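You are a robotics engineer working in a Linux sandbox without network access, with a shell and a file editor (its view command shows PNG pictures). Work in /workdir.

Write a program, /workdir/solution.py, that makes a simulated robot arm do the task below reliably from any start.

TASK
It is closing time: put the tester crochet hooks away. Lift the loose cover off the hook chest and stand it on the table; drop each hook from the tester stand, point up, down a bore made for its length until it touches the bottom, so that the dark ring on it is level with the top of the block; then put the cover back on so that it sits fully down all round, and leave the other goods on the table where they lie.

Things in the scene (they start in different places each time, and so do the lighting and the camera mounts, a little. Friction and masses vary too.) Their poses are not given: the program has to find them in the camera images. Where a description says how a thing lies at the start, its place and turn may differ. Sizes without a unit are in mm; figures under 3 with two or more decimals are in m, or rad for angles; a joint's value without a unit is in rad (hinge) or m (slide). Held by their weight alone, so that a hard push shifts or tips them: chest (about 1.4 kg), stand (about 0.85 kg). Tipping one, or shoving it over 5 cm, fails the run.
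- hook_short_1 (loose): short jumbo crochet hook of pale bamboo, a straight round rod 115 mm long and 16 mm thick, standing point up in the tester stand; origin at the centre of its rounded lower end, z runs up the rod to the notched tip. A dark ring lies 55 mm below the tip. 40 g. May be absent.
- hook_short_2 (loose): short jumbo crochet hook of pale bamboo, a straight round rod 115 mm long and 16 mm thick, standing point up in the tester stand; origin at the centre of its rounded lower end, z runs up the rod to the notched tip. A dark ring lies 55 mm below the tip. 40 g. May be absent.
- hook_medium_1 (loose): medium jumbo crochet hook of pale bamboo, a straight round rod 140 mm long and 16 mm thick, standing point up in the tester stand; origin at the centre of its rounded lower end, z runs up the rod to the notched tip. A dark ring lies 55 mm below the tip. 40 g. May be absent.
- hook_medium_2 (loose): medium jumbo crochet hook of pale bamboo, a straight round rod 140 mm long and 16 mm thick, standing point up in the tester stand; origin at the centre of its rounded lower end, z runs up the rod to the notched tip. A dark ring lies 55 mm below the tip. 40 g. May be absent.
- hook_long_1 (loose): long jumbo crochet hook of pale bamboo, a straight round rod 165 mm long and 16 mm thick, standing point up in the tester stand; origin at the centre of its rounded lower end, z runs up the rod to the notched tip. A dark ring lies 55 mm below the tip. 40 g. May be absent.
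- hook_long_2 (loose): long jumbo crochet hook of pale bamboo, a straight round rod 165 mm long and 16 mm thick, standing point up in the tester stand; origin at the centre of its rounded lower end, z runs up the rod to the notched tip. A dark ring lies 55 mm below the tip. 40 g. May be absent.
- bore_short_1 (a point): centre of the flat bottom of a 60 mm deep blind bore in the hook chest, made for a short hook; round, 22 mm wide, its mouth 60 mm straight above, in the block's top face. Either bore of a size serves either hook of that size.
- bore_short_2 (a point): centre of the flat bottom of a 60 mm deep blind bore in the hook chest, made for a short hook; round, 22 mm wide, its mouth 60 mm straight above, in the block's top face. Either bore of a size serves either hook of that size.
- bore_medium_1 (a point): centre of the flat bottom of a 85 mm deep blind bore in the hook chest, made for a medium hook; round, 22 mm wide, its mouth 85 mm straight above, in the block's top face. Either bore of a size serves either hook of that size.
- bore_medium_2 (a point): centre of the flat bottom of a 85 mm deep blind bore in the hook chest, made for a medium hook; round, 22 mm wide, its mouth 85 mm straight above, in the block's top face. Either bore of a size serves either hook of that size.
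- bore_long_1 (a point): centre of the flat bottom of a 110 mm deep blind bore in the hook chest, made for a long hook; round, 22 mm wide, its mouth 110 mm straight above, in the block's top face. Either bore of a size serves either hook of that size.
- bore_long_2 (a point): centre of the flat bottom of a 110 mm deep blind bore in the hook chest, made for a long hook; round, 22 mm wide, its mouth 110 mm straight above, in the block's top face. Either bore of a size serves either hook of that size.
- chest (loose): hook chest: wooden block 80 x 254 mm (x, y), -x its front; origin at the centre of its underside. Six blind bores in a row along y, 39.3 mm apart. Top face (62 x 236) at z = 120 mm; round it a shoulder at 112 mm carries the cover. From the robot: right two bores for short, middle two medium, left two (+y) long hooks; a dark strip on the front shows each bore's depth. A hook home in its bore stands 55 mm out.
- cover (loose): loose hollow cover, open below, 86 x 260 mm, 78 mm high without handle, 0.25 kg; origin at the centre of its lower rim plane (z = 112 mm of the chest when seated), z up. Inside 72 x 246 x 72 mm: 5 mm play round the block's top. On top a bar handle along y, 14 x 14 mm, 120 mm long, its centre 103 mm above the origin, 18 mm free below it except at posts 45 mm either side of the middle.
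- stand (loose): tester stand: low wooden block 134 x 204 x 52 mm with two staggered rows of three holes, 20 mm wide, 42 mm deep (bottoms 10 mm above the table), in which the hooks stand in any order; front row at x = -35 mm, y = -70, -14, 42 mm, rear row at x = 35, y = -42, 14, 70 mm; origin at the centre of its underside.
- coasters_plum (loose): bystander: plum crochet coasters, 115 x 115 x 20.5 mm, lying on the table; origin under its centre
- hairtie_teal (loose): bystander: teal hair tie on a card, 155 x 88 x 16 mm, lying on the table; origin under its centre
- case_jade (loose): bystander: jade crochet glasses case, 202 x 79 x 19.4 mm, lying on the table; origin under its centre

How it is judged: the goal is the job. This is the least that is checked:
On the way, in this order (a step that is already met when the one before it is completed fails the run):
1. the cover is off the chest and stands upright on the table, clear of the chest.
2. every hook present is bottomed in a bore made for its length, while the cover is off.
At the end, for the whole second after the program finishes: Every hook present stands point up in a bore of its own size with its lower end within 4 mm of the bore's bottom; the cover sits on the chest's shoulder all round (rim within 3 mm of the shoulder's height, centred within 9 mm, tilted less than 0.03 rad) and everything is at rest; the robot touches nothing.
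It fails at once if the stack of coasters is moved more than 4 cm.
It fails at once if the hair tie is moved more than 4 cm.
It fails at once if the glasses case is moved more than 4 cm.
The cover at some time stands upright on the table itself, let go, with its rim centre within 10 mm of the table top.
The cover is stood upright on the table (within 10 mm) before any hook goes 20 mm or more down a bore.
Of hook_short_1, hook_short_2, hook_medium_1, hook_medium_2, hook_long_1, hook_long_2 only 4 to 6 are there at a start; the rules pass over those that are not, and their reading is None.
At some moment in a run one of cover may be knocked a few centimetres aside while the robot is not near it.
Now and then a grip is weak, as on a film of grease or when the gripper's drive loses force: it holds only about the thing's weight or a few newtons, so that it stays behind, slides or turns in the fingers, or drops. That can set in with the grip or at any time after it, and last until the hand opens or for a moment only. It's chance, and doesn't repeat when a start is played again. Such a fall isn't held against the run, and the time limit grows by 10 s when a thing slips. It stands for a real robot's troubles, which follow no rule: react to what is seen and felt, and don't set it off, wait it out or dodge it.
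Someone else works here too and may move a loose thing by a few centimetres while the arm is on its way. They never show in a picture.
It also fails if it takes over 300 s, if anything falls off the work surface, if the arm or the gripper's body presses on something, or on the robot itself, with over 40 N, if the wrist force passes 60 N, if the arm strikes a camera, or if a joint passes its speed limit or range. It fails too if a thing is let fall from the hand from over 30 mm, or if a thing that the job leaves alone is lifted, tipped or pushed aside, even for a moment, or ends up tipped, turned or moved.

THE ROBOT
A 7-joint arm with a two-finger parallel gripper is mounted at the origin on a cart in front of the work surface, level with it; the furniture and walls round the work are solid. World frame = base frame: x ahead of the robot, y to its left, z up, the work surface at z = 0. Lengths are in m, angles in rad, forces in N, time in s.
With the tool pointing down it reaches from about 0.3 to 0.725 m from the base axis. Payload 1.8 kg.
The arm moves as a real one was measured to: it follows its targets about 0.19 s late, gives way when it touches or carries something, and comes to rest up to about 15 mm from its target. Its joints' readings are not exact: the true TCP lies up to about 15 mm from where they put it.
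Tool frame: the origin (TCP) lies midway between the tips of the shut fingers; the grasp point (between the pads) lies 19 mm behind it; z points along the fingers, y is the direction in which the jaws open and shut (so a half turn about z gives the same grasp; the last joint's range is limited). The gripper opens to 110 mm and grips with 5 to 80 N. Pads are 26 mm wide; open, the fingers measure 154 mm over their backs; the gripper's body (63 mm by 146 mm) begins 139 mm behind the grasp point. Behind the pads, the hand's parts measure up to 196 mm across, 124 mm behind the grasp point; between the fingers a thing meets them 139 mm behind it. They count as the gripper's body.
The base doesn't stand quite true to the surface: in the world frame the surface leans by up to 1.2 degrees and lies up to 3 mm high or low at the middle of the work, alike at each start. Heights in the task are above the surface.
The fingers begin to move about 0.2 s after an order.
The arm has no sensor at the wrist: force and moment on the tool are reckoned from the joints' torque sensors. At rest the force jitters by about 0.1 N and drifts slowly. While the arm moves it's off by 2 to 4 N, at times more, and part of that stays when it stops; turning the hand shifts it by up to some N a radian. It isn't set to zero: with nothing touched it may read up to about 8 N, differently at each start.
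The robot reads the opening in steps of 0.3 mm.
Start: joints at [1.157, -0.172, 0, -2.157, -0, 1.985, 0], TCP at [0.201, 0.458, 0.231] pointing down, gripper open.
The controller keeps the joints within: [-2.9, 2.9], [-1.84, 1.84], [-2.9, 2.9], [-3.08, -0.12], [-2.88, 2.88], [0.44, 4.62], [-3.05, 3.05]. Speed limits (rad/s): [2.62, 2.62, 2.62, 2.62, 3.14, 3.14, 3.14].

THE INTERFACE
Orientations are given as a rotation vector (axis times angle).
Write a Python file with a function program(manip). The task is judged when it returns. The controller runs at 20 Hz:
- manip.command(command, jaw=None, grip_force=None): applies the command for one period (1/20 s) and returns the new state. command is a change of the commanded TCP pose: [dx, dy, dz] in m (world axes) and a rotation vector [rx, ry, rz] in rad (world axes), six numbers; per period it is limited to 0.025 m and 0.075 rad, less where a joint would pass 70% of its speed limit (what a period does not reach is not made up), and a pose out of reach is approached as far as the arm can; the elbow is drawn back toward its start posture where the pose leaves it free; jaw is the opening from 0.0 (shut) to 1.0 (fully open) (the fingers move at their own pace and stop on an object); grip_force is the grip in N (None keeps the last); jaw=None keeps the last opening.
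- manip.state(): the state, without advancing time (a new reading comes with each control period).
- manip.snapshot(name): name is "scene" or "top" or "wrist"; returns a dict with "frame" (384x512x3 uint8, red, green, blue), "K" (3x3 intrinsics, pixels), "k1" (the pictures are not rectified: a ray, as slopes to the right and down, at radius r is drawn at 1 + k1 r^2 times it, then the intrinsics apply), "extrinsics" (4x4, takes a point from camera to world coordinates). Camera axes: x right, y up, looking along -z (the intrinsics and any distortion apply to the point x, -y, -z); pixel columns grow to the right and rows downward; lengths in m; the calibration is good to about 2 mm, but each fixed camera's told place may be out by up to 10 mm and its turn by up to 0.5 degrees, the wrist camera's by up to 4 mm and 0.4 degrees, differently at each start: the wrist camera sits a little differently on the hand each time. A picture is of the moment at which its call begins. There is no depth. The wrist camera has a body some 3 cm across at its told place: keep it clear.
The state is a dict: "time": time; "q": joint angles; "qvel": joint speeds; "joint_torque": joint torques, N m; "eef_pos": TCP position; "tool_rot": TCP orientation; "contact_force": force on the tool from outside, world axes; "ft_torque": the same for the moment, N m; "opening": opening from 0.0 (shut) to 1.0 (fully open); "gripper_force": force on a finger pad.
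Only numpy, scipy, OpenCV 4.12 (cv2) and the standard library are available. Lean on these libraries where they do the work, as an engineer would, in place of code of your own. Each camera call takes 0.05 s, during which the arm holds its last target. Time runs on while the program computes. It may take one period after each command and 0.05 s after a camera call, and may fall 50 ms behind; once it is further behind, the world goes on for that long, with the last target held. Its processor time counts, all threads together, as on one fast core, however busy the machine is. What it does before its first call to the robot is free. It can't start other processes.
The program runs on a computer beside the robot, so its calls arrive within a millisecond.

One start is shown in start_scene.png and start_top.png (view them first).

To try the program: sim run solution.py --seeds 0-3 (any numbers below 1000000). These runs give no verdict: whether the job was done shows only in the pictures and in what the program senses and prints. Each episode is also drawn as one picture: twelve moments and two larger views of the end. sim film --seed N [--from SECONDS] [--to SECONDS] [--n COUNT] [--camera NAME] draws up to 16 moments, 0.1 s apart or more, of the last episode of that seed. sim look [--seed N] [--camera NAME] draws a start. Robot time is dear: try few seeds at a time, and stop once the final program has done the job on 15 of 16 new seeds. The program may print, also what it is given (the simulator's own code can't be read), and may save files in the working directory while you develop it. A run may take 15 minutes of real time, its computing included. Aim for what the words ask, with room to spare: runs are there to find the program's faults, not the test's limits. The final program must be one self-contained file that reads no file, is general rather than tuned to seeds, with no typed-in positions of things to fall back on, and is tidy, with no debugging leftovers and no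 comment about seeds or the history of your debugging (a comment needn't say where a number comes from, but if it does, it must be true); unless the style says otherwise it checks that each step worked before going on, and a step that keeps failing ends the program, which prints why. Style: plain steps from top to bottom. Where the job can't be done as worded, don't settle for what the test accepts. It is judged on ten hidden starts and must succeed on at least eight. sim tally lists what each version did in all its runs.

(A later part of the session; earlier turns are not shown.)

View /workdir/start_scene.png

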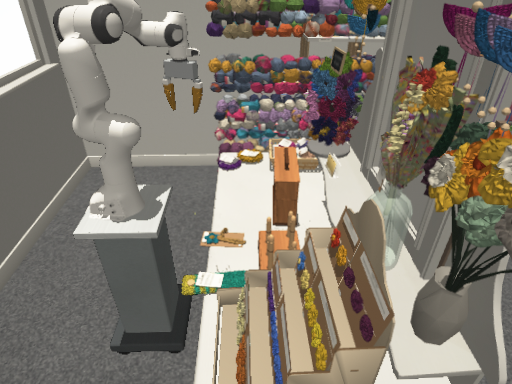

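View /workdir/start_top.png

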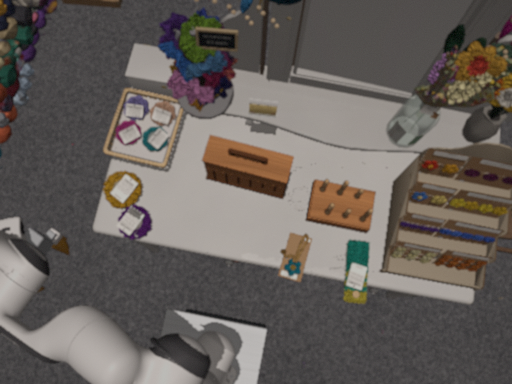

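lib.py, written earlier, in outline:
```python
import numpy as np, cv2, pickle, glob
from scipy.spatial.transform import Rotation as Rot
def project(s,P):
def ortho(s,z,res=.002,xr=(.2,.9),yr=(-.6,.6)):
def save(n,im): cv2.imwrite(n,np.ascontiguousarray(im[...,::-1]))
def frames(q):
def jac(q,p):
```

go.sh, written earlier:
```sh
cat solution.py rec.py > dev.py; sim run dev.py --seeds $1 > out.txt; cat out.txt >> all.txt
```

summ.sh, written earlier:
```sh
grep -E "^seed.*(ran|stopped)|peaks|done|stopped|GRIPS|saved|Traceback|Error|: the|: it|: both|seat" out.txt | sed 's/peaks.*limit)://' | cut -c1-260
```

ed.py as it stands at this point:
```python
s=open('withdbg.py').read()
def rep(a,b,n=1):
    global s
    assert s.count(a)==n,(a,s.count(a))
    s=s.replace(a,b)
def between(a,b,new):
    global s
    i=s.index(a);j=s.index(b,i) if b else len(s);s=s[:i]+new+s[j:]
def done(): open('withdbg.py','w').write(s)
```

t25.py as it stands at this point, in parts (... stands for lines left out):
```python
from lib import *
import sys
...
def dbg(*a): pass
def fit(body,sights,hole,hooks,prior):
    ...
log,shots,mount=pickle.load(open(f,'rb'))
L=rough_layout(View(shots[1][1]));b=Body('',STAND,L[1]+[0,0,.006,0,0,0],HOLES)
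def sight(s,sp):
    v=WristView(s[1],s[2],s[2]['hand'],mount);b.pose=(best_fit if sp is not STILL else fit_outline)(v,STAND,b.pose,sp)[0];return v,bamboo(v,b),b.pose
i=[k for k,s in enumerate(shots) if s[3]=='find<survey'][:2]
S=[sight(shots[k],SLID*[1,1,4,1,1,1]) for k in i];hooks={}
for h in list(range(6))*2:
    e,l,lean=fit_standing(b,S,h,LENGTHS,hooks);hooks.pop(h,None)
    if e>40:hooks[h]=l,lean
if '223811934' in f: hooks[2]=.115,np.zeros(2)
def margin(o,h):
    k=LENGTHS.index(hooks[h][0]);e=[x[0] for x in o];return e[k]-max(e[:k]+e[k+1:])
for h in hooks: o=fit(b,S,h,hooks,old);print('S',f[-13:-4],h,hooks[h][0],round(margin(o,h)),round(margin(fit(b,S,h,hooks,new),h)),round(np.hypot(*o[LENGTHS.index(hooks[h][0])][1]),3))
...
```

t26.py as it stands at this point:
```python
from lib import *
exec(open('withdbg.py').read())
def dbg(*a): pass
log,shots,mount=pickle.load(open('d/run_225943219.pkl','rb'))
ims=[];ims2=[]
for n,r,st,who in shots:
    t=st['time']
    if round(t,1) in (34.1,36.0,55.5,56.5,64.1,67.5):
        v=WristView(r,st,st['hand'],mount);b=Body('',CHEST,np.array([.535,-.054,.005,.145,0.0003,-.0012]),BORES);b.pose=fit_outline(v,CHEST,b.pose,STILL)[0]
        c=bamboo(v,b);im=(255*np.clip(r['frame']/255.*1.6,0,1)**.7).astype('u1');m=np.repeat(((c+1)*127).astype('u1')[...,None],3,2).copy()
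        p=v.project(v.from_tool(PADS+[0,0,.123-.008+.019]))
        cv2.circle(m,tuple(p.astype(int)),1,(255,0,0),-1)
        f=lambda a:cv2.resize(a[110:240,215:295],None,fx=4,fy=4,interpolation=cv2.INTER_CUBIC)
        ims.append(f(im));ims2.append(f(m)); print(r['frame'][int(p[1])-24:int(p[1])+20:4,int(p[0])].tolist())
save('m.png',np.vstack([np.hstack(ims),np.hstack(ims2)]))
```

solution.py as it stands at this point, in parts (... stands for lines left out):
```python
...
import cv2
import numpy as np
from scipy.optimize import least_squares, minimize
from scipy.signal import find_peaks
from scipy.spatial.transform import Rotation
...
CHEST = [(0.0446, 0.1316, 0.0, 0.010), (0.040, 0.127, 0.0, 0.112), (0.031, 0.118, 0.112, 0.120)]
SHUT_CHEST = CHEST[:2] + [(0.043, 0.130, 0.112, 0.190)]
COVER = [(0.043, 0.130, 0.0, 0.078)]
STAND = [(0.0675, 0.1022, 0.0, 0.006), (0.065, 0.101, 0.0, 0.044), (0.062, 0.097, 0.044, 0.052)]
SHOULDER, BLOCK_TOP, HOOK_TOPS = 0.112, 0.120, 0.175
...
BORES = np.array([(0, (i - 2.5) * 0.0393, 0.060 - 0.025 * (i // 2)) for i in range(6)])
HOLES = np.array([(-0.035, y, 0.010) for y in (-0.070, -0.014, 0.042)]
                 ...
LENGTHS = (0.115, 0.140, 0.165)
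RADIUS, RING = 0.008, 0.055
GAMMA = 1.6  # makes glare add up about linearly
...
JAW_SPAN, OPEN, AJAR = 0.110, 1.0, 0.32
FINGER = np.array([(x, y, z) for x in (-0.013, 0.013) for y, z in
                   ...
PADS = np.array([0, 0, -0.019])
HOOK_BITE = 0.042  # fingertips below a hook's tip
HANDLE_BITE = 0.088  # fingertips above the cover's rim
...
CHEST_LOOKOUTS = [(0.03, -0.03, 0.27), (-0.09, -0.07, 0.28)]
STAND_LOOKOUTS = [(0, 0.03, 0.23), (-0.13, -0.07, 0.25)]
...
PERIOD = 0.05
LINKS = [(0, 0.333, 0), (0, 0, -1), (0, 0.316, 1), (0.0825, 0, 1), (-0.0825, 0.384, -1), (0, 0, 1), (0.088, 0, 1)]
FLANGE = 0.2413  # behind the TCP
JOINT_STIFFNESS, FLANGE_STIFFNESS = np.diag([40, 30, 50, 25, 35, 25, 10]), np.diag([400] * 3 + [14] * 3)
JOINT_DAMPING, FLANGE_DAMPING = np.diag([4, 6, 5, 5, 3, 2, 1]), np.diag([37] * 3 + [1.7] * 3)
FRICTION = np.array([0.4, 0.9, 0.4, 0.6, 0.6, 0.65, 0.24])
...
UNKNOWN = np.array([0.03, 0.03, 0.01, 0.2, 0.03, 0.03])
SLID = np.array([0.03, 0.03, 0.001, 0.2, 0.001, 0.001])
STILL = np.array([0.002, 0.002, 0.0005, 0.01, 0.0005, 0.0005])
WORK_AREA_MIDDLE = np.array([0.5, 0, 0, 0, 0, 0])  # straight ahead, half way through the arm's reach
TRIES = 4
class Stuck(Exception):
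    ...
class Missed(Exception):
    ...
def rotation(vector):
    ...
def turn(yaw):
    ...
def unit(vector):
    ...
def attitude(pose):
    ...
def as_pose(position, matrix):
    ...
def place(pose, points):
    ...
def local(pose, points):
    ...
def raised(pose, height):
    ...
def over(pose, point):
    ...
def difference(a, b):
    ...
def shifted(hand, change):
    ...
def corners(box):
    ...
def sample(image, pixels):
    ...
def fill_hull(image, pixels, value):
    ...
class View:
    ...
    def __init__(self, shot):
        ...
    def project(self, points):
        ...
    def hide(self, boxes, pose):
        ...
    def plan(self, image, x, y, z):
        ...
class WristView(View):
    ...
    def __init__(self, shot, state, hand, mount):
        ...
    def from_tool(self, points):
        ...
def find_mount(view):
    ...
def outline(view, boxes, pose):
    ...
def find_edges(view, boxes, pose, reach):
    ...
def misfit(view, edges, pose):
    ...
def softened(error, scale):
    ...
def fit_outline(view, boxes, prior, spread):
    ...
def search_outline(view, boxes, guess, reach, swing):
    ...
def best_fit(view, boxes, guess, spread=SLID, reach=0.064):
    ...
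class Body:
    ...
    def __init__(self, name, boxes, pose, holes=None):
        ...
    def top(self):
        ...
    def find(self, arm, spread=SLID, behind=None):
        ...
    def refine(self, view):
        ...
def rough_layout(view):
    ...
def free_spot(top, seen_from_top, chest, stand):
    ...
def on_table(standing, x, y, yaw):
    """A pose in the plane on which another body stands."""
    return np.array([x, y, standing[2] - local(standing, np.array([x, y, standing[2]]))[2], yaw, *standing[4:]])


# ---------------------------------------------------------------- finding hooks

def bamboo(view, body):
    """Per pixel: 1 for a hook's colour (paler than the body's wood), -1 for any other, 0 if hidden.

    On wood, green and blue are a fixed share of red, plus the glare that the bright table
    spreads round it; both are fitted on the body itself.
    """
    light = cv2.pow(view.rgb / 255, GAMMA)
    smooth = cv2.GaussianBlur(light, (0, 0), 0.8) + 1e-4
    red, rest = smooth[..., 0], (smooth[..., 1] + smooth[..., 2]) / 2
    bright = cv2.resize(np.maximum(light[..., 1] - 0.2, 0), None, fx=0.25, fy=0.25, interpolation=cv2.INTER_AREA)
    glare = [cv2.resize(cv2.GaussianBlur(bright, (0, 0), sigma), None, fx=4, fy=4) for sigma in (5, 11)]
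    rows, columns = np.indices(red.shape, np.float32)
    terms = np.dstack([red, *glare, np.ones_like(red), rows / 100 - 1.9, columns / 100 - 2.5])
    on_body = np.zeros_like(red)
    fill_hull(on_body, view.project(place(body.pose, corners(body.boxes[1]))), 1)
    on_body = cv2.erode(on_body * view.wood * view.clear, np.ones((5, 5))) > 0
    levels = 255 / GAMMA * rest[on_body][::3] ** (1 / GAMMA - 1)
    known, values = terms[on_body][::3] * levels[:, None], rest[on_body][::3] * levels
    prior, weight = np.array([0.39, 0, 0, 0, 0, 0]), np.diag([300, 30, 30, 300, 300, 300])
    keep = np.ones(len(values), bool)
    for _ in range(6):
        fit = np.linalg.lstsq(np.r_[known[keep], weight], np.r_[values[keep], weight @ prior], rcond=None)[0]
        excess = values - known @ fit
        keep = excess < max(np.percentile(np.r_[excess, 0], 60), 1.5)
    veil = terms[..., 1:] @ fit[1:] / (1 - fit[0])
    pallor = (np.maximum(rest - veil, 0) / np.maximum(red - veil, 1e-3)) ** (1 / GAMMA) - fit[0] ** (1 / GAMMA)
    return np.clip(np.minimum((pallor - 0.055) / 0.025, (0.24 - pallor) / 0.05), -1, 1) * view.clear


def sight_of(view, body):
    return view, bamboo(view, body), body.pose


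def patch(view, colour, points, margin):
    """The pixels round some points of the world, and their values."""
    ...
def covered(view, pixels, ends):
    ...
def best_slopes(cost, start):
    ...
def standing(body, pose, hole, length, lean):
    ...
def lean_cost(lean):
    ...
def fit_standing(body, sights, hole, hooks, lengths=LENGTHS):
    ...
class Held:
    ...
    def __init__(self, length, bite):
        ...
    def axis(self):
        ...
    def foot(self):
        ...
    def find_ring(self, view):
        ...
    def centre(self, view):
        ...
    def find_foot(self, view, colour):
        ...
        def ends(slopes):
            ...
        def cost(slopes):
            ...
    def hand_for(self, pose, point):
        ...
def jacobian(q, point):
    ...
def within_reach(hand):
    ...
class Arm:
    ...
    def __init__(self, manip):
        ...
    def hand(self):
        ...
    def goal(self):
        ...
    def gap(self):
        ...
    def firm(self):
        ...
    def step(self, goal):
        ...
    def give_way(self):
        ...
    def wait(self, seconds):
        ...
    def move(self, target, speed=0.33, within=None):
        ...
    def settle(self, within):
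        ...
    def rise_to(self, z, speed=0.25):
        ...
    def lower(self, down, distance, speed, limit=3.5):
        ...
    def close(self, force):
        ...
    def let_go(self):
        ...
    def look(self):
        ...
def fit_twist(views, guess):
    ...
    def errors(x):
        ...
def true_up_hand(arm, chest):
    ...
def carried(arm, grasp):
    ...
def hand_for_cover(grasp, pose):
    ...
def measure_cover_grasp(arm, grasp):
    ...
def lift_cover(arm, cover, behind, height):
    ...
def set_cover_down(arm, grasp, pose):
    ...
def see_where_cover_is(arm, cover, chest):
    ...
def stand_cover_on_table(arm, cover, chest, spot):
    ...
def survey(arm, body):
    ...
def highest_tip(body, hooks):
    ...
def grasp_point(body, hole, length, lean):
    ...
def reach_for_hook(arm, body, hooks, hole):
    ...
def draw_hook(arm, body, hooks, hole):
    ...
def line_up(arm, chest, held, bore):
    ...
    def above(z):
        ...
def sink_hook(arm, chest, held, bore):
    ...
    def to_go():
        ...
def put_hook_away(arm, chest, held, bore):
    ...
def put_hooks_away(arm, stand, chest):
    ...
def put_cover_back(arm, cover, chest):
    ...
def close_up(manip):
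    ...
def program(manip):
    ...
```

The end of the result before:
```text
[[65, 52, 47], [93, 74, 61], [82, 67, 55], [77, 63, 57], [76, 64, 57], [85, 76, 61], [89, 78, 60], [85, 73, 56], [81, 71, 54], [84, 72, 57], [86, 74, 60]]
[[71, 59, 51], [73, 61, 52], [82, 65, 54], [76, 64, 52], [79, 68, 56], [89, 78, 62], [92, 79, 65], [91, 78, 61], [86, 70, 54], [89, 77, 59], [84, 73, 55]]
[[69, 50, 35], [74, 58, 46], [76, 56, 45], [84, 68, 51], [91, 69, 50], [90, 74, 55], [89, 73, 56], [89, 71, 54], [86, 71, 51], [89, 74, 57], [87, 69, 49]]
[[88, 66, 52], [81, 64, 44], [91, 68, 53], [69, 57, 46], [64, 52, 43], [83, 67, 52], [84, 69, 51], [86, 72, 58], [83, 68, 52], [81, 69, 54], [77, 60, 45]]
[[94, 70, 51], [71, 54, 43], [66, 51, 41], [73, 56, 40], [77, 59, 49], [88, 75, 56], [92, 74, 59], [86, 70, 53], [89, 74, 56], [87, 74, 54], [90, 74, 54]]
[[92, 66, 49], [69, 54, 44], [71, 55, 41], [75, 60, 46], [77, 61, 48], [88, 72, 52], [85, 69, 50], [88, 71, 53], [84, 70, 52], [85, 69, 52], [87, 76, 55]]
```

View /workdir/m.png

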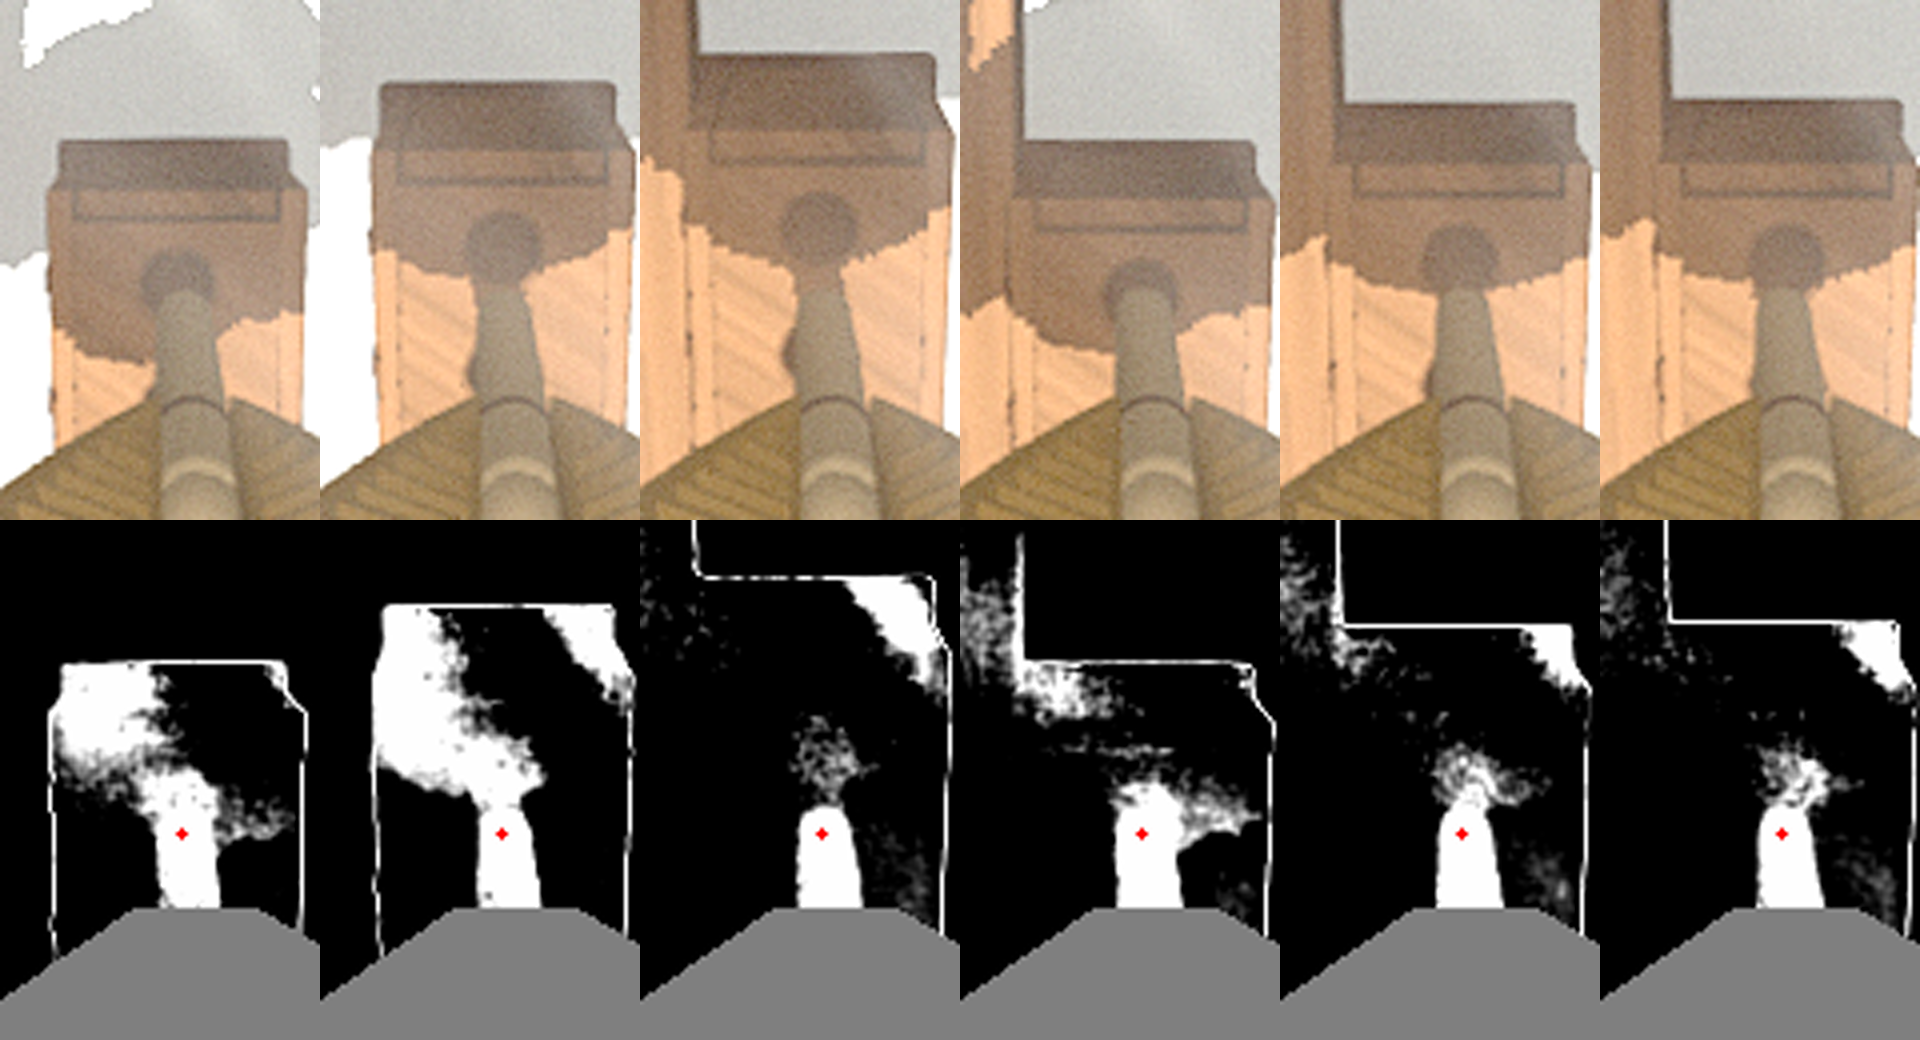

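```bash
cd /workdir && cat > t27.py <<'E'
from lib import *
exec(open('withdbg.py').read())
def dbg(*a): pass
# collect line-up frames
D=[]
for f in sorted(glob.glob('d/run_2[12]*.pkl')):
    if f<'d/run_2188': continue
    try: log,shots,mount=pickle.load(open(f,'rb'))
    except Exception: continue
    if len(shots)<10: continue
    L=rough_layout(View(shots[1][1]));b=Body('',CHEST,L[0]+[0,0,.005,0,0,0],BORES)
    for n,r,st,who in shots:
        if who=='find<line_up' or who.startswith('line_up'):
            v=WristView(r,st,st['hand'],mount)
            if who=='find<line_up': b.pose=best_fit(v,CHEST,b.pose,SLID*[1,1,3,1,2,2])[0];first=True;continue
            b.pose=fit_outline(v,CHEST,b.pose,STILL)[0]
            if first: length=min(LENGTHS,key=lambda l:abs(local(b.pose,v.tcp)[2]-.136-(l-.042)))
            first=False
            D.append((f[-13:-4],r,st,mount,b.pose.copy(),length))
pickle.dump(D,open('d/feet.pk','wb'));print(len(D))
E
python3 t27.py; cat > t28.py <<'E'
from lib import *
exec(open('withdbg.py').read())
def dbg(*a): pass
D=pickle.load(open('d/feet.pk','rb'))
sel=[d for d in D if d[0]=='225943219'][::3][:5]; seen=set()
for d in D[::-1]:
    if d[0] not in seen and d[0]!='225943219': seen.add(d[0]); sel.append(d)
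rows=[[],[],[]]
for name,r,st,mount,pose,length in sel[:24]:
    v=WristView(r,st,st['hand'],mount);b=Body('',CHEST,pose,BORES)
    s=cv2.GaussianBlur(cv2.pow(v.rgb/255,GAMMA),(0,0),1.2);h=(s[...,1]-s[...,2])/np.maximum(s[...,0]-s[...,2],.01)
    g=lambda a:np.repeat((np.clip(a,0,1)*255).astype('u1')[...,None],3,2)
    f=lambda a:cv2.resize(a[140:220,225:285],None,fx=2.5,fy=2.5,interpolation=cv2.INTER_CUBIC)
    for row,a in zip(rows,[(255*np.clip(r['frame']/255.*1.3,0,1)**.7).astype('u1'),g((bamboo(v,b)+1)/2),g((h-.25)/.35)]): row.append(f(a))
for r in rows:
    while len(r)<24:r.append(r[0]*0)
save('m.png',np.vstack([np.hstack(r[i:i+12]) for i in (0,12) for r in rows]))
E
python3 t28.py
```

View /workdir/m.png

```text
221
```

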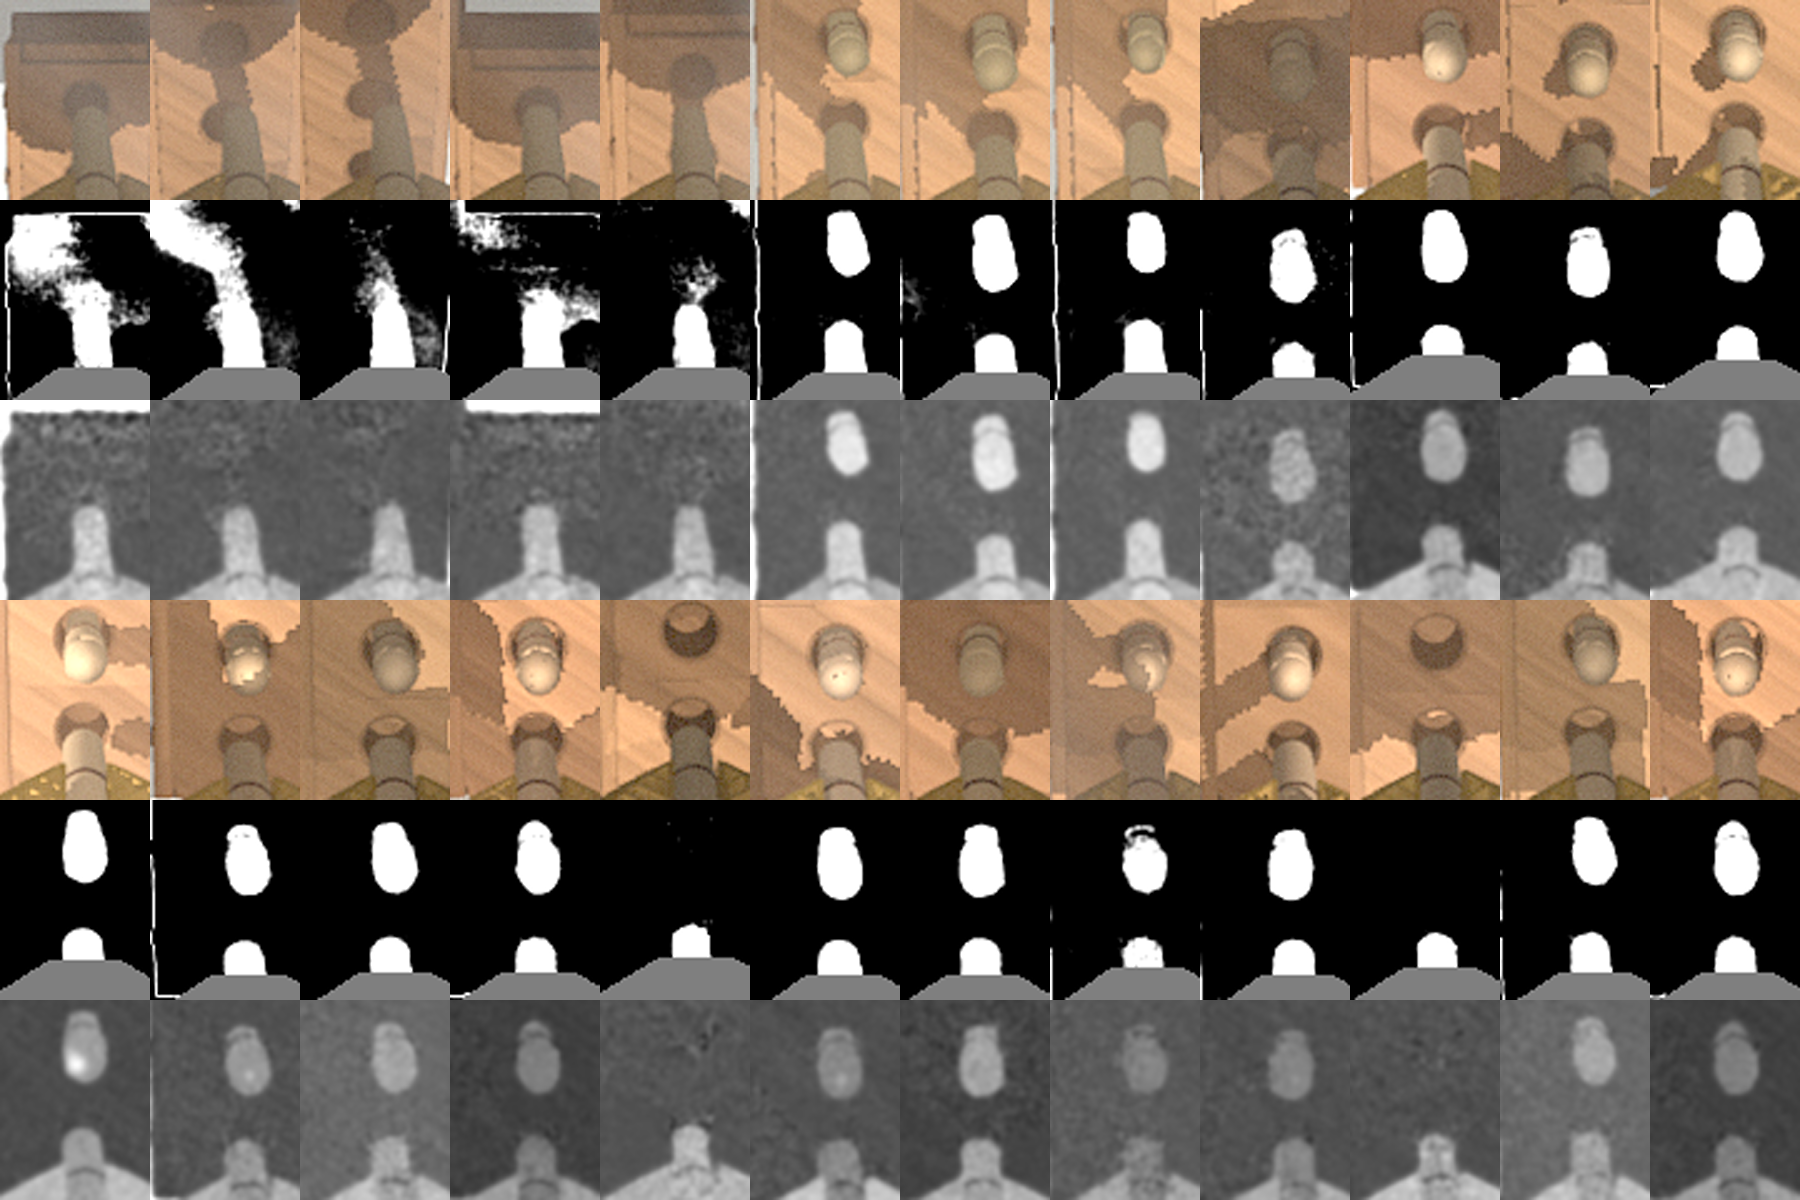

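```bash
cd /workdir && cp withdbg.py old.py && python3 - <<'E'
exec(open('ed.py').read())
rep('''    return np.clip(np.minimum((pallor - 0.055) / 0.025, (0.24 - pallor) / 0.05), -1, 1) * view.clear
''','''    smooth = cv2.GaussianBlur(light, (0, 0), 1.2)
    hue = (smooth[..., 1] - smooth[..., 2]) / np.maximum(smooth[..., 0] - smooth[..., 2], 0.01)
    yellowness = hue - np.median(hue[on_body]) if on_body.any() else hue
    cues = (pallor - 0.055) / 0.025, (0.24 - pallor) / 0.05, (yellowness - YT) / 0.015
    return np.clip(np.min(cues, axis=0), -1, 1) * view.clear
''')
done()
E
cat > t29.py <<'E'
from lib import *
exec(open('withdbg.py').read())
def dbg(*a):
    global SH
    if a[0]=='foot': SH=a[2]
D=pickle.load(open('d/feet.pk','rb'));R=[]
for name,r,st,mount,pose,length in D:
    v=WristView(r,st,st['hand'],mount);b=Body('',CHEST,pose,BORES);row=[]
    for YT in (-9,.02,.03,.04):
        h=Held(length,.042)
        try: h.centre(v)
        except Missed: pass
        try: h.find_foot(v,bamboo(v,b))
        except Missed: pass
        row+=[h.foot[0]*1000,h.foot[1]*1000,SH]
    R.append(row)
R=np.array(R);bad=np.array([d[0]=='225943219' for d in D])
np.set_printoptions(precision=2)
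print(R[bad])
for k in (1,2,3):
    d=R[~bad,3*k]-R[~bad,0];print(k,np.percentile(d,[0,2,10,50,90,100]),np.percentile(R[~bad,3*k+2],[0,2,10,50]))
print([(D[i][0],R[i,::3].round(1).tolist()) for i in np.argsort(-abs(R[:,6]-R[:,0])*~bad)[:6]])
E
python3 t29.py
```

```text
[[12.7  -0.53  0.82  1.99  0.58  0.83  1.3   0.47  0.82  0.7   0.57  0.82]
 [23.77 -3.73  0.68  1.72 -0.04  0.81  0.64  0.1   0.82  0.09  0.13  0.81]
 [ 1.29 -0.4   0.87  0.6  -0.15  0.87  0.11 -0.1   0.87 -0.35 -0.15  0.87]
 [33.92 -6.93  0.73  1.1  -0.36  0.91  0.43 -0.41  0.89 -0.34 -0.31  0.88]
 [30.28 -6.21  0.73  6.97 -0.22  0.88  5.7  -0.31  0.88  5.15 -0.25  0.84]
 [30.13 -5.71  0.75  7.19 -0.82  0.87  6.31 -0.84  0.85  5.77 -0.77  0.82]
 [17.   -1.75  0.78  7.57 -0.27  0.87  6.71 -0.52  0.85  5.96 -0.39  0.82]
 [20.89 -0.29  0.61  6.57 -0.23  0.82  6.   -0.2   0.81  5.61 -0.41  0.78]
 [ 0.42  0.67  0.87  0.31  0.73  0.86 -0.22  0.5   0.85 -0.47  0.07  0.83]
 [ 9.2   1.01  0.86  2.4   0.77  0.88  1.85  0.5   0.87  0.95  0.24  0.87]
 [16.67  1.51  0.64  0.59  0.47  0.85  0.31  0.73  0.84 -0.22  0.5   0.82]
 [15.59  0.72  0.7   1.89  0.51  0.85  0.75  0.37  0.85  0.36 -0.13  0.82]
 [ 0.49  0.9   0.85  0.37  0.8   0.86 -0.16  0.63  0.85 -0.5   0.58  0.83]
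 [ 9.72  1.24  0.86  4.56  0.81  0.85  1.88  0.51  0.88  0.78  0.34  0.88]
 [ 2.36  0.67  0.84  1.    0.7   0.85  1.01  0.32  0.84  0.56  0.23  0.81]]
1 [-1.27 -0.17  0.    0.    0.    0.28] [0.73 0.78 0.81 0.85]
2 [-1.57 -0.68 -0.24  0.    0.01  0.63] [0.65 0.76 0.81 0.85]
3 [-2.82 -1.59 -0.63 -0.1   0.05  0.63] [0.4  0.59 0.78 0.84]
[('224930421', [-1.4, -2.6, -2.9, -3.5]), ('224930421', [-1.9, -2.8, -3.1, -3.5]), ('219928788', [-3.2, -3.3, -4.2, -6.0]), ('219928788', [-2.9, -2.9, -3.7, -5.5]), ('220590880', [-0.5, -0.5, -1.2, -1.1]), ('220547481', [-0.6, -0.6, -0.0, -0.0])]
```

```bash
cd /workdir && python3 - <<'E'
exec(open('ed.py').read())
rep("yellowness - YT","yellowness - 0.03")
rep('''    yellowness = hue - np.median(hue[on_body]) if on_body.any() else hue
''','''    yellowness = hue - (np.median(hue[on_body]) if on_body.any() else 0.37)
''')
rep('''(paler than the body's wood), -1''','''(paler and yellower than the body's wood), -1''')
rep('''    spreads round it; both are fitted on the body itself.
''','''    spreads round it; both are fitted on the body itself. Hue is a fainter cue, but glare leaves it alone.
''')
done()
E
sed -i 's/^new=lambda.*/new=lean_cost/; s/fit_standing(b,S,h,LENGTHS,hooks)/fit_standing(b,S,h,hooks)/; s/hooks.pop(h,None)$/hooks.pop(h,None);print("E",f[-13:-4],h,round(e))/' t25.py
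ls d/run_2{19,2}*.pkl | grep -v -e 221389813 -e 221339973 | OMP_NUM_THREADS=1 xargs -P 4 -n1 python3 t25.py > m.txt 2>err.txt; tail -3 err.txt; for k in S T; do grep -c ^$k m.txt; grep ^$k m.txt | sort -k6n | head -8; done; grep ^E m.txt | awk '{print $4}' | sort -n | awk '$1>-100 && $1<260' | tr '\n' ' '
```

```text
103
S 219928788 2 0.165 42 37 0.016
S 222551176 2 0.14 44 39 0.015
S 219928788 1 0.14 49 49 0.012
S 219549972 2 0.165 56 50 0.017
S 220013423 2 0.14 56 50 0.018
S 219556511 5 0.14 54 51 0.014
S 222305547 2 0.14 55 52 0.016
S 219560277 1 0.14 56 53 0.014
97
T 219928788 2 0.165 -18 10 0.026
T 219928788 2 0.165 -19 15 0.016
T 222359855 1 0.14 2 33 0.033
T 222359855 1 0.14 2 47 0.02
T 219928788 1 0.14 34 49 0.038
T 219928788 3 0.165 33 63 0.022
T 222376839 2 0.165 29 64 0.015
T 220013423 0 0.165 49 67 0.035
132 132 169 169 188 188 201 201 201 201 203 203 225 228 234 234 235 235 237 240 240 243 243 244 244 244 244 251 251 251 251 251 253 255 255 256 256 258 259
```

```bash
cd /workdir && sed -i 's/yellowness - 0.03)/yellowness - 0.025)/' withdbg.py; ls d/run_219928788.pkl d/run_223811934.pkl d/run_225943219.pkl| OMP_NUM_THREADS=1 xargs -P 4 -n1 python3 t25.py | grep -E "^[ST]" | sort -k6n | head -5; sh go.sh 405,9; sh summ.sh; grep -E " foot" out.txt | cut -c1-60 | head -30
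```

```text
T 219928788 2 0.165 -10 20 0.026
T 219928788 2 0.165 -11 24 0.016
S 219928788 2 0.165 50 46 0.016
S 219928788 1 0.14 54 53 0.012
T 219928788 1 0.14 44 59 0.038
seed 405: ran (158.34 s, 8.14 s of it while the program computed)
   {'wrist_N': 7.46, 'joint_speed': 0.41}; upsets: ['cover knocked at 45.7 s']
    moving a hook: the grip on the hook is weak
    putting a hook in: the hook cannot be lined up with its bore
    156.4 seat [ 0.0012 -0.0011 -0.0003] [-0.0057 -0.005  -0.0005]
    done: 5 hooks are in the chest and its cover is on
    GRIPS [(99.66, 10.1), (99.71, 1.9), (145.77, 45.0)]
    saved d/run_226535634.pkl
seed 9: ran (159.81 s, 8.36 s of it while the program computed)
   {'wrist_N': 6.22, 'joint_speed': 0.35}; upsets: ['cover knocked at 49.1 s']
    moving a hook: the grip on the hook is weak
    putting the cover on: the grip on the cover is weak
    143.6 seat [-0.1909 -0.0224 -0.1126] [-0.0088  0.0037 -0.001 ]
    157.8 seat [ 0.0006 -0.0008  0.0003] [-0.0041 -0.0011 -0.0095]
    done: 5 hooks are in the chest and its cover is on
    GRIPS [(66.41, 10.1), (66.46, 2.2), (139.62, 45.0), (139.78, 24.9), (139.82, 8.7), (147.47, 45.0)]
    saved d/run_226503112.pkl
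    35.2 foot [0.0103 0.0064] 0.83
    36.0 foot [0.0063 0.0072] 0.65
    54.1 foot [0.0048 0.0042] 0.89
    54.8 foot [0.0033 0.0051] 0.88
    72.0 foot [0.0106 0.0037] 0.89
    88.1 foot [0.0203 0.0031] 0.88
    89.0 foot [ 0.0318 -0.003 ] 0.85
    89.8 foot [0.0325 0.0012] 0.85
    121.6 foot [ 0.0376 -0.0014] 0.87
    122.5 foot [ 0.0815 -0.0034] 0.85
    123.3 foot [ 0.1321 -0.0145] 0.64
    124.3 foot [ 0.095  -0.0155] 0.72
    129.2 foot [ 0.0315 -0.0039] 0.8
    131.1 foot [ 0.0395 -0.0011] 0.87
    132.7 foot [ 0.0341 -0.0023] 0.87
    34.8 foot [-0.0095  0.003 ] 0.64
    35.6 foot [-0.0097  0.0027] 0.78
    53.6 foot [-0.0155  0.0034] 0.75
    54.4 foot [-0.0135  0.0024] 0.82
    89.5 foot [-0.0085  0.0032] 0.78
    90.1 foot [-0.0126  0.0004] 0.79
    108.3 foot [-0.0093 -0.0017] 0.75
    109.2 foot [-0.0078 -0.0008] 0.81
    125.8 foot [-0.0074 -0.0056] 0.78
    126.6 foot [-0.0092  0.0026] 0.78
```

```bash
cd /workdir && sed -n '/^seed 405: /,/^seed 9/p' out.txt | awk '$1>112 && $1<134' | cut -c1-110; sed -i "s/run_225943219/run_226535634/; s/if round(t,1) in .*:/if 121<t<130 and who.startswith('line_up'):/; s/\.123-\.008+\.019/.073-.008+.019/; s/; print(r.*//" t26.py; sed -i 's/^save.*/save("m.png",np.vstack([np.hstack(ims),np.hstack(ims2)]))/' t26.py; python3 t26.py
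```

View /workdir/m.png

```text
    112.8 stand [ 0.5757 -0.344   0.0095  0.0124  0.0005 -0.0016] 0.95
    112.8 hole 3 [295] [-0.0068  0.0061]
    114.8 stand refine [ 0.0002  0.0004 -0.0002  0.0033 -0.0001 -0.    ] 0.95
    114.8 hole 3 [597, 496, 294] [-0.0092  0.012 ]
    114.8 hole 3 [887] [-0.0079  0.0121]
    116.4 ring [0.0005 0.031 ] [0.4412 0.1227]
    117.2 ring [0.] [0.397]
    120.0 chest [ 0.5353 -0.055   0.0049  0.145   0.0007 -0.0014] 0.84
    120.0 ring [0.] [0.2493]
    121.6 chest refine [-0.0001  0.0005  0.0001  0.0022 -0.     -0.    ] 0.83
    121.6 ring [0.] [0.3171]
    121.6 foot [ 0.0376 -0.0014] 0.87
    121.6 miss [0.0016 0.0025] [0.0045 0.0369]
    122.5 chest refine [ 0.0004  0.0003  0.0002  0.0007 -0.     -0.    ] 0.8
    122.5 ring [-0.003] [0.3131]
    122.5 foot [ 0.0815 -0.0034] 0.85
    122.5 miss [-0.0008  0.0039] [-0.0025  0.0409]
    123.3 chest refine [ 0.0005  0.0002  0.0002  0.0008 -0.     -0.    ] 0.87
    123.3 ring [-0.003] [0.2758]
    123.3 foot [ 0.1321 -0.0145] 0.64
    123.3 miss [-0.0011  0.0046] [-0.0101  0.0476]
    124.3 chest refine [ 0.0005  0.0007  0.0002  0.0005 -0.     -0.    ] 0.8
    124.3 ring [-0.0025] [0.2881]
    124.3 foot [ 0.095  -0.0155] 0.72
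    124.3 miss [-0.0003 -0.0034] [ 0.0014 -0.0388]
    127.1 chest [ 0.5365 -0.054   0.0058  0.1458  0.0006 -0.0014] 0.85
    127.1 ring [0.002] [0.2357]
    129.2 chest refine [-0.0005  0.0006  0.0001  0.0037 -0.     -0.    ] 0.8
    129.2 ring [0.] [0.3421]
    129.2 foot [ 0.0315 -0.0039] 0.8
    129.2 miss [ 0.001  -0.0053] [ 0.0117 -0.0625]
    131.1 chest refine [-0.0007 -0.0001  0.0001 -0.0006 -0.     -0.    ] 0.87
    131.1 ring [0.004] [0.319]
    131.1 foot [ 0.0395 -0.0011] 0.87
    131.1 miss [ 0.0015 -0.0004] [0.003  0.0073]
    132.7 chest refine [ 0.0001 -0.0002  0.0001 -0.0002 -0.     -0.    ] 0.86
    132.7 ring [-0.0005] [0.3395]
    132.7 foot [ 0.0341 -0.0023] 0.87
    132.7 miss [-0.0001  0.0007] [-0.001 -0.005]
```

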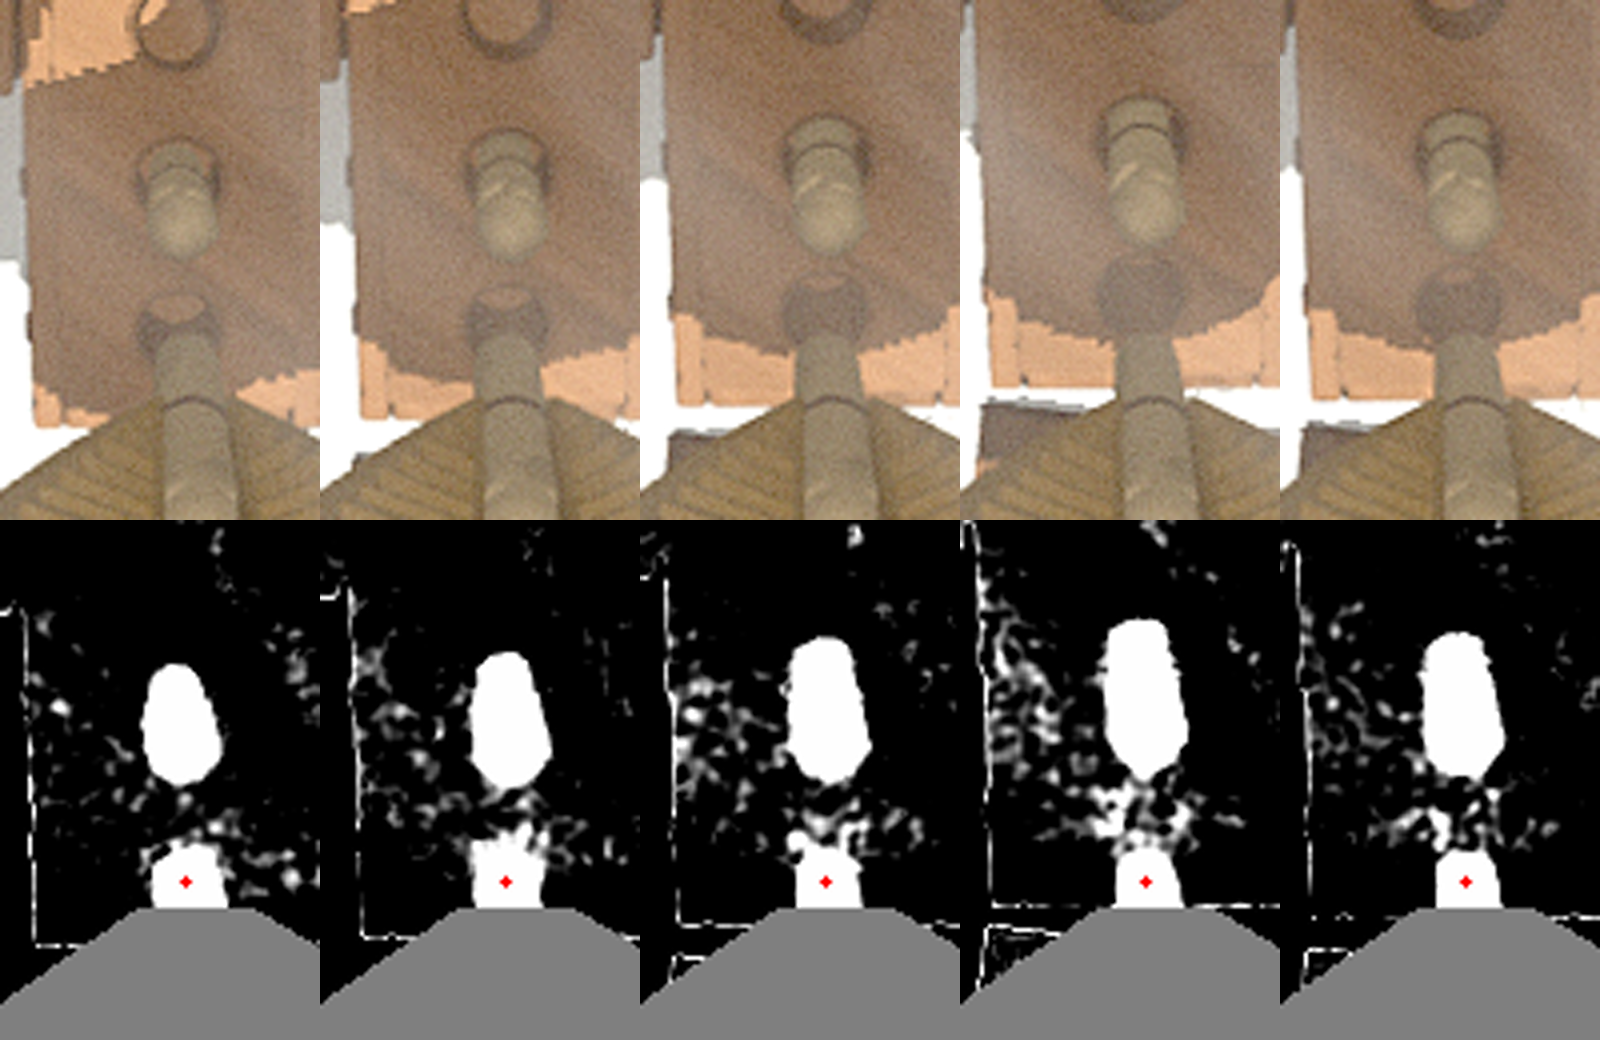

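```bash
cd /workdir && python3 - <<'E'
exec(open('ed.py').read())
between("def bamboo","def sight_of",'''def pallor(view, wood):
    """How much paler each pixel is than the wood in a mask.

    On wood, green and blue are a fixed share of red, plus the glare that the bright table
    spreads round it; both are fitted within the mask.
    """
    light = cv2.pow(view.rgb / 255, GAMMA)
    smooth = cv2.GaussianBlur(light, (0, 0), 0.8) + 1e-4
    red, rest = smooth[..., 0], (smooth[..., 1] + smooth[..., 2]) / 2
    bright = cv2.resize(np.maximum(light[..., 1] - 0.2, 0), None, fx=0.25, fy=0.25, interpolation=cv2.INTER_AREA)
    glare = [cv2.resize(cv2.GaussianBlur(bright, (0, 0), sigma), None, fx=4, fy=4) for sigma in (5, 11)]
    rows, columns = np.indices(red.shape, np.float32)
    terms = np.dstack([red, *glare, np.ones_like(red), rows / 100 - 1.9, columns / 100 - 2.5])
    levels = 255 / GAMMA * rest[wood][::3] ** (1 / GAMMA - 1)
    known, values = terms[wood][::3] * levels[:, None], rest[wood][::3] * levels
    prior, weight = np.array([0.39, 0, 0, 0, 0, 0]), np.diag([300, 30, 30, 300, 300, 300])
    keep = np.ones(len(values), bool)
    for _ in range(6):
        fit = np.linalg.lstsq(np.r_[known[keep], weight], np.r_[values[keep], weight @ prior], rcond=None)[0]
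        excess = values - known @ fit
        keep = excess < max(np.percentile(excess, 60), 1.5)
    veil = terms[..., 1:] @ fit[1:] / (1 - fit[0])
    return (np.maximum(rest - veil, 0) / np.maximum(red - veil, 1e-3)) ** (1 / GAMMA) - fit[0] ** (1 / GAMMA)


def yellowness(view, wood):
    """How much yellower each pixel is than the wood in a mask: a fainter cue, but one that glare leaves alone."""
    red, green, blue = cv2.split(cv2.GaussianBlur(cv2.pow(view.rgb / 255, GAMMA), (0, 0), 1.2))
    hue = (green - blue) / np.maximum(red - blue, 0.01)
    return hue - np.median(hue[wood])


def bamboo(view, body):
    """Per pixel: 1 for a hook's colour (paler and yellower than the body's wood), -1 for any other, 0 if hidden."""
    in_view = np.zeros_like(view.wood)
    fill_hull(in_view, view.project(place(body.pose, corners(body.boxes[1]))), 1)
    in_view *= view.clear
    wood = cv2.erode(in_view * view.wood, np.ones((5, 5))) > 0
    if not wood.any():
        raise Missed(f"the {body.name} is out of sight")
    pale, yellow = pallor(view, wood), yellowness(view, wood)
    # How yellow a hook looks depends on the light, so the limit is set by the patches that surely are hooks.
    sure = cv2.erode(in_view * (abs(pale - 0.135) < 0.055) * (yellow > 0.035), np.ones((5, 5))) > 0
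    limit = 0.42 * np.median(yellow[sure]) if sure.any() else 0.025
    cues = (pale - 0.055) / 0.025, (0.24 - pale) / 0.05, (yellow - limit) / (0.6 * limit)
    return np.clip(np.min(cues, axis=0), -1, 1) * view.clear


''')
done()
E
python3 t27.py; cat > t29.py <<'E'
from lib import *
import old
exec(open('withdbg.py').read())
def dbg(*a):
    global SH
    if a[0]=='foot': SH=a[2]
D=pickle.load(open('d/feet.pk','rb'));R=[]
for name,r,st,mount,pose,length in D:
    v=WristView(r,st,st['hand'],mount);b=Body('',CHEST,pose,BORES);row=[]
    for f in (old.bamboo,bamboo):
        h=Held(length,.042)
        try: h.centre(v)
        except Missed: pass
        try: h.find_foot(v,f(v,b))
        except Missed: pass
        row+=[h.foot[0]*1000,h.foot[1]*1000,SH]
    R.append(row)
R=np.array(R);bad=np.array([d[0] in('225943219','226535634') for d in D])
np.set_printoptions(precision=2)
print(R[bad][:,[0,3,5]].T)
d=R[~bad,3]-R[~bad,0];print(np.percentile(d,[0,2,10,50,90,100]),np.percentile(R[~bad,5],[0,2,10,50]))
E
python3 t29.py; python3 t26.py;  ls d/run_2{19,2}*.pkl | grep -v -e 221389813 -e 221339973 | OMP_NUM_THREADS=1 xargs -P 4 -n1 python3 t25.py > m.txt 2>err.txt; tail -3 err.txt; for k in S T; do grep -c ^$k m.txt; grep ^$k m.txt | sort -k6n | head -6; done; grep ^E m.txt | awk '{print $4}' | sort -n | awk '$1>-100 && $1<220' | tr '\n' ' '
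```

View /workdir/m.png

```text
246
[[12.7  23.77  1.29 33.92 30.28 30.13 17.   20.89  0.42  9.2  16.67 15.59  0.49  9.72  2.36 12.37 11.3  11.07  8.66 68.76 52.05 51.45 54.96 52.76 57.07 58.9
  58.94 58.71 54.35 56.86]
 [-0.38 -1.15 -1.11 -1.04  4.25  4.66  5.52  5.07 -1.15  0.62 -0.7  -0.53 -0.79 -0.07 -0.28 -0.52 -0.55 -1.31 -0.92 -0.28  0.04  0.18 -0.19  0.76  0.88 -0.29
  -0.27 -0.27  0.64  0.56]
 [ 0.81  0.8   0.86  0.87  0.83  0.82  0.8   0.77  0.83  0.85  0.82  0.82  0.82  0.86  0.81  0.83  0.65  0.87  0.85  0.87  0.87  0.87  0.85  0.86  0.84  0.79
   0.77  0.75  0.86  0.85]]
[-3.51 -1.09 -0.66 -0.2   0.02  0.27] [0.64 0.72 0.77 0.84]
113
S 222551176 2 0.14 42 37 0.015
S 219549972 2 0.165 45 39 0.02
S 219874318 2 0.165 44 41 0.012
S 220013423 2 0.14 49 42 0.019
S 219465925 5 0.14 54 45 0.019
S 219928788 2 0.165 49 45 0.016
97
T 219928788 2 0.165 -11 18 0.026
T 219928788 2 0.165 -11 25 0.016
T 222359855 1 0.14 15 47 0.033
T 219465925 1 0.165 15 55 0.013
T 220547481 1 0.165 14 55 0.014
T 222376839 2 0.165 23 55 0.016
158 158 170 170 190 190 191 191 197 198 198 199 199 202 205 205 206 206 209 209 210 210 210 210 213 213 214 214
```

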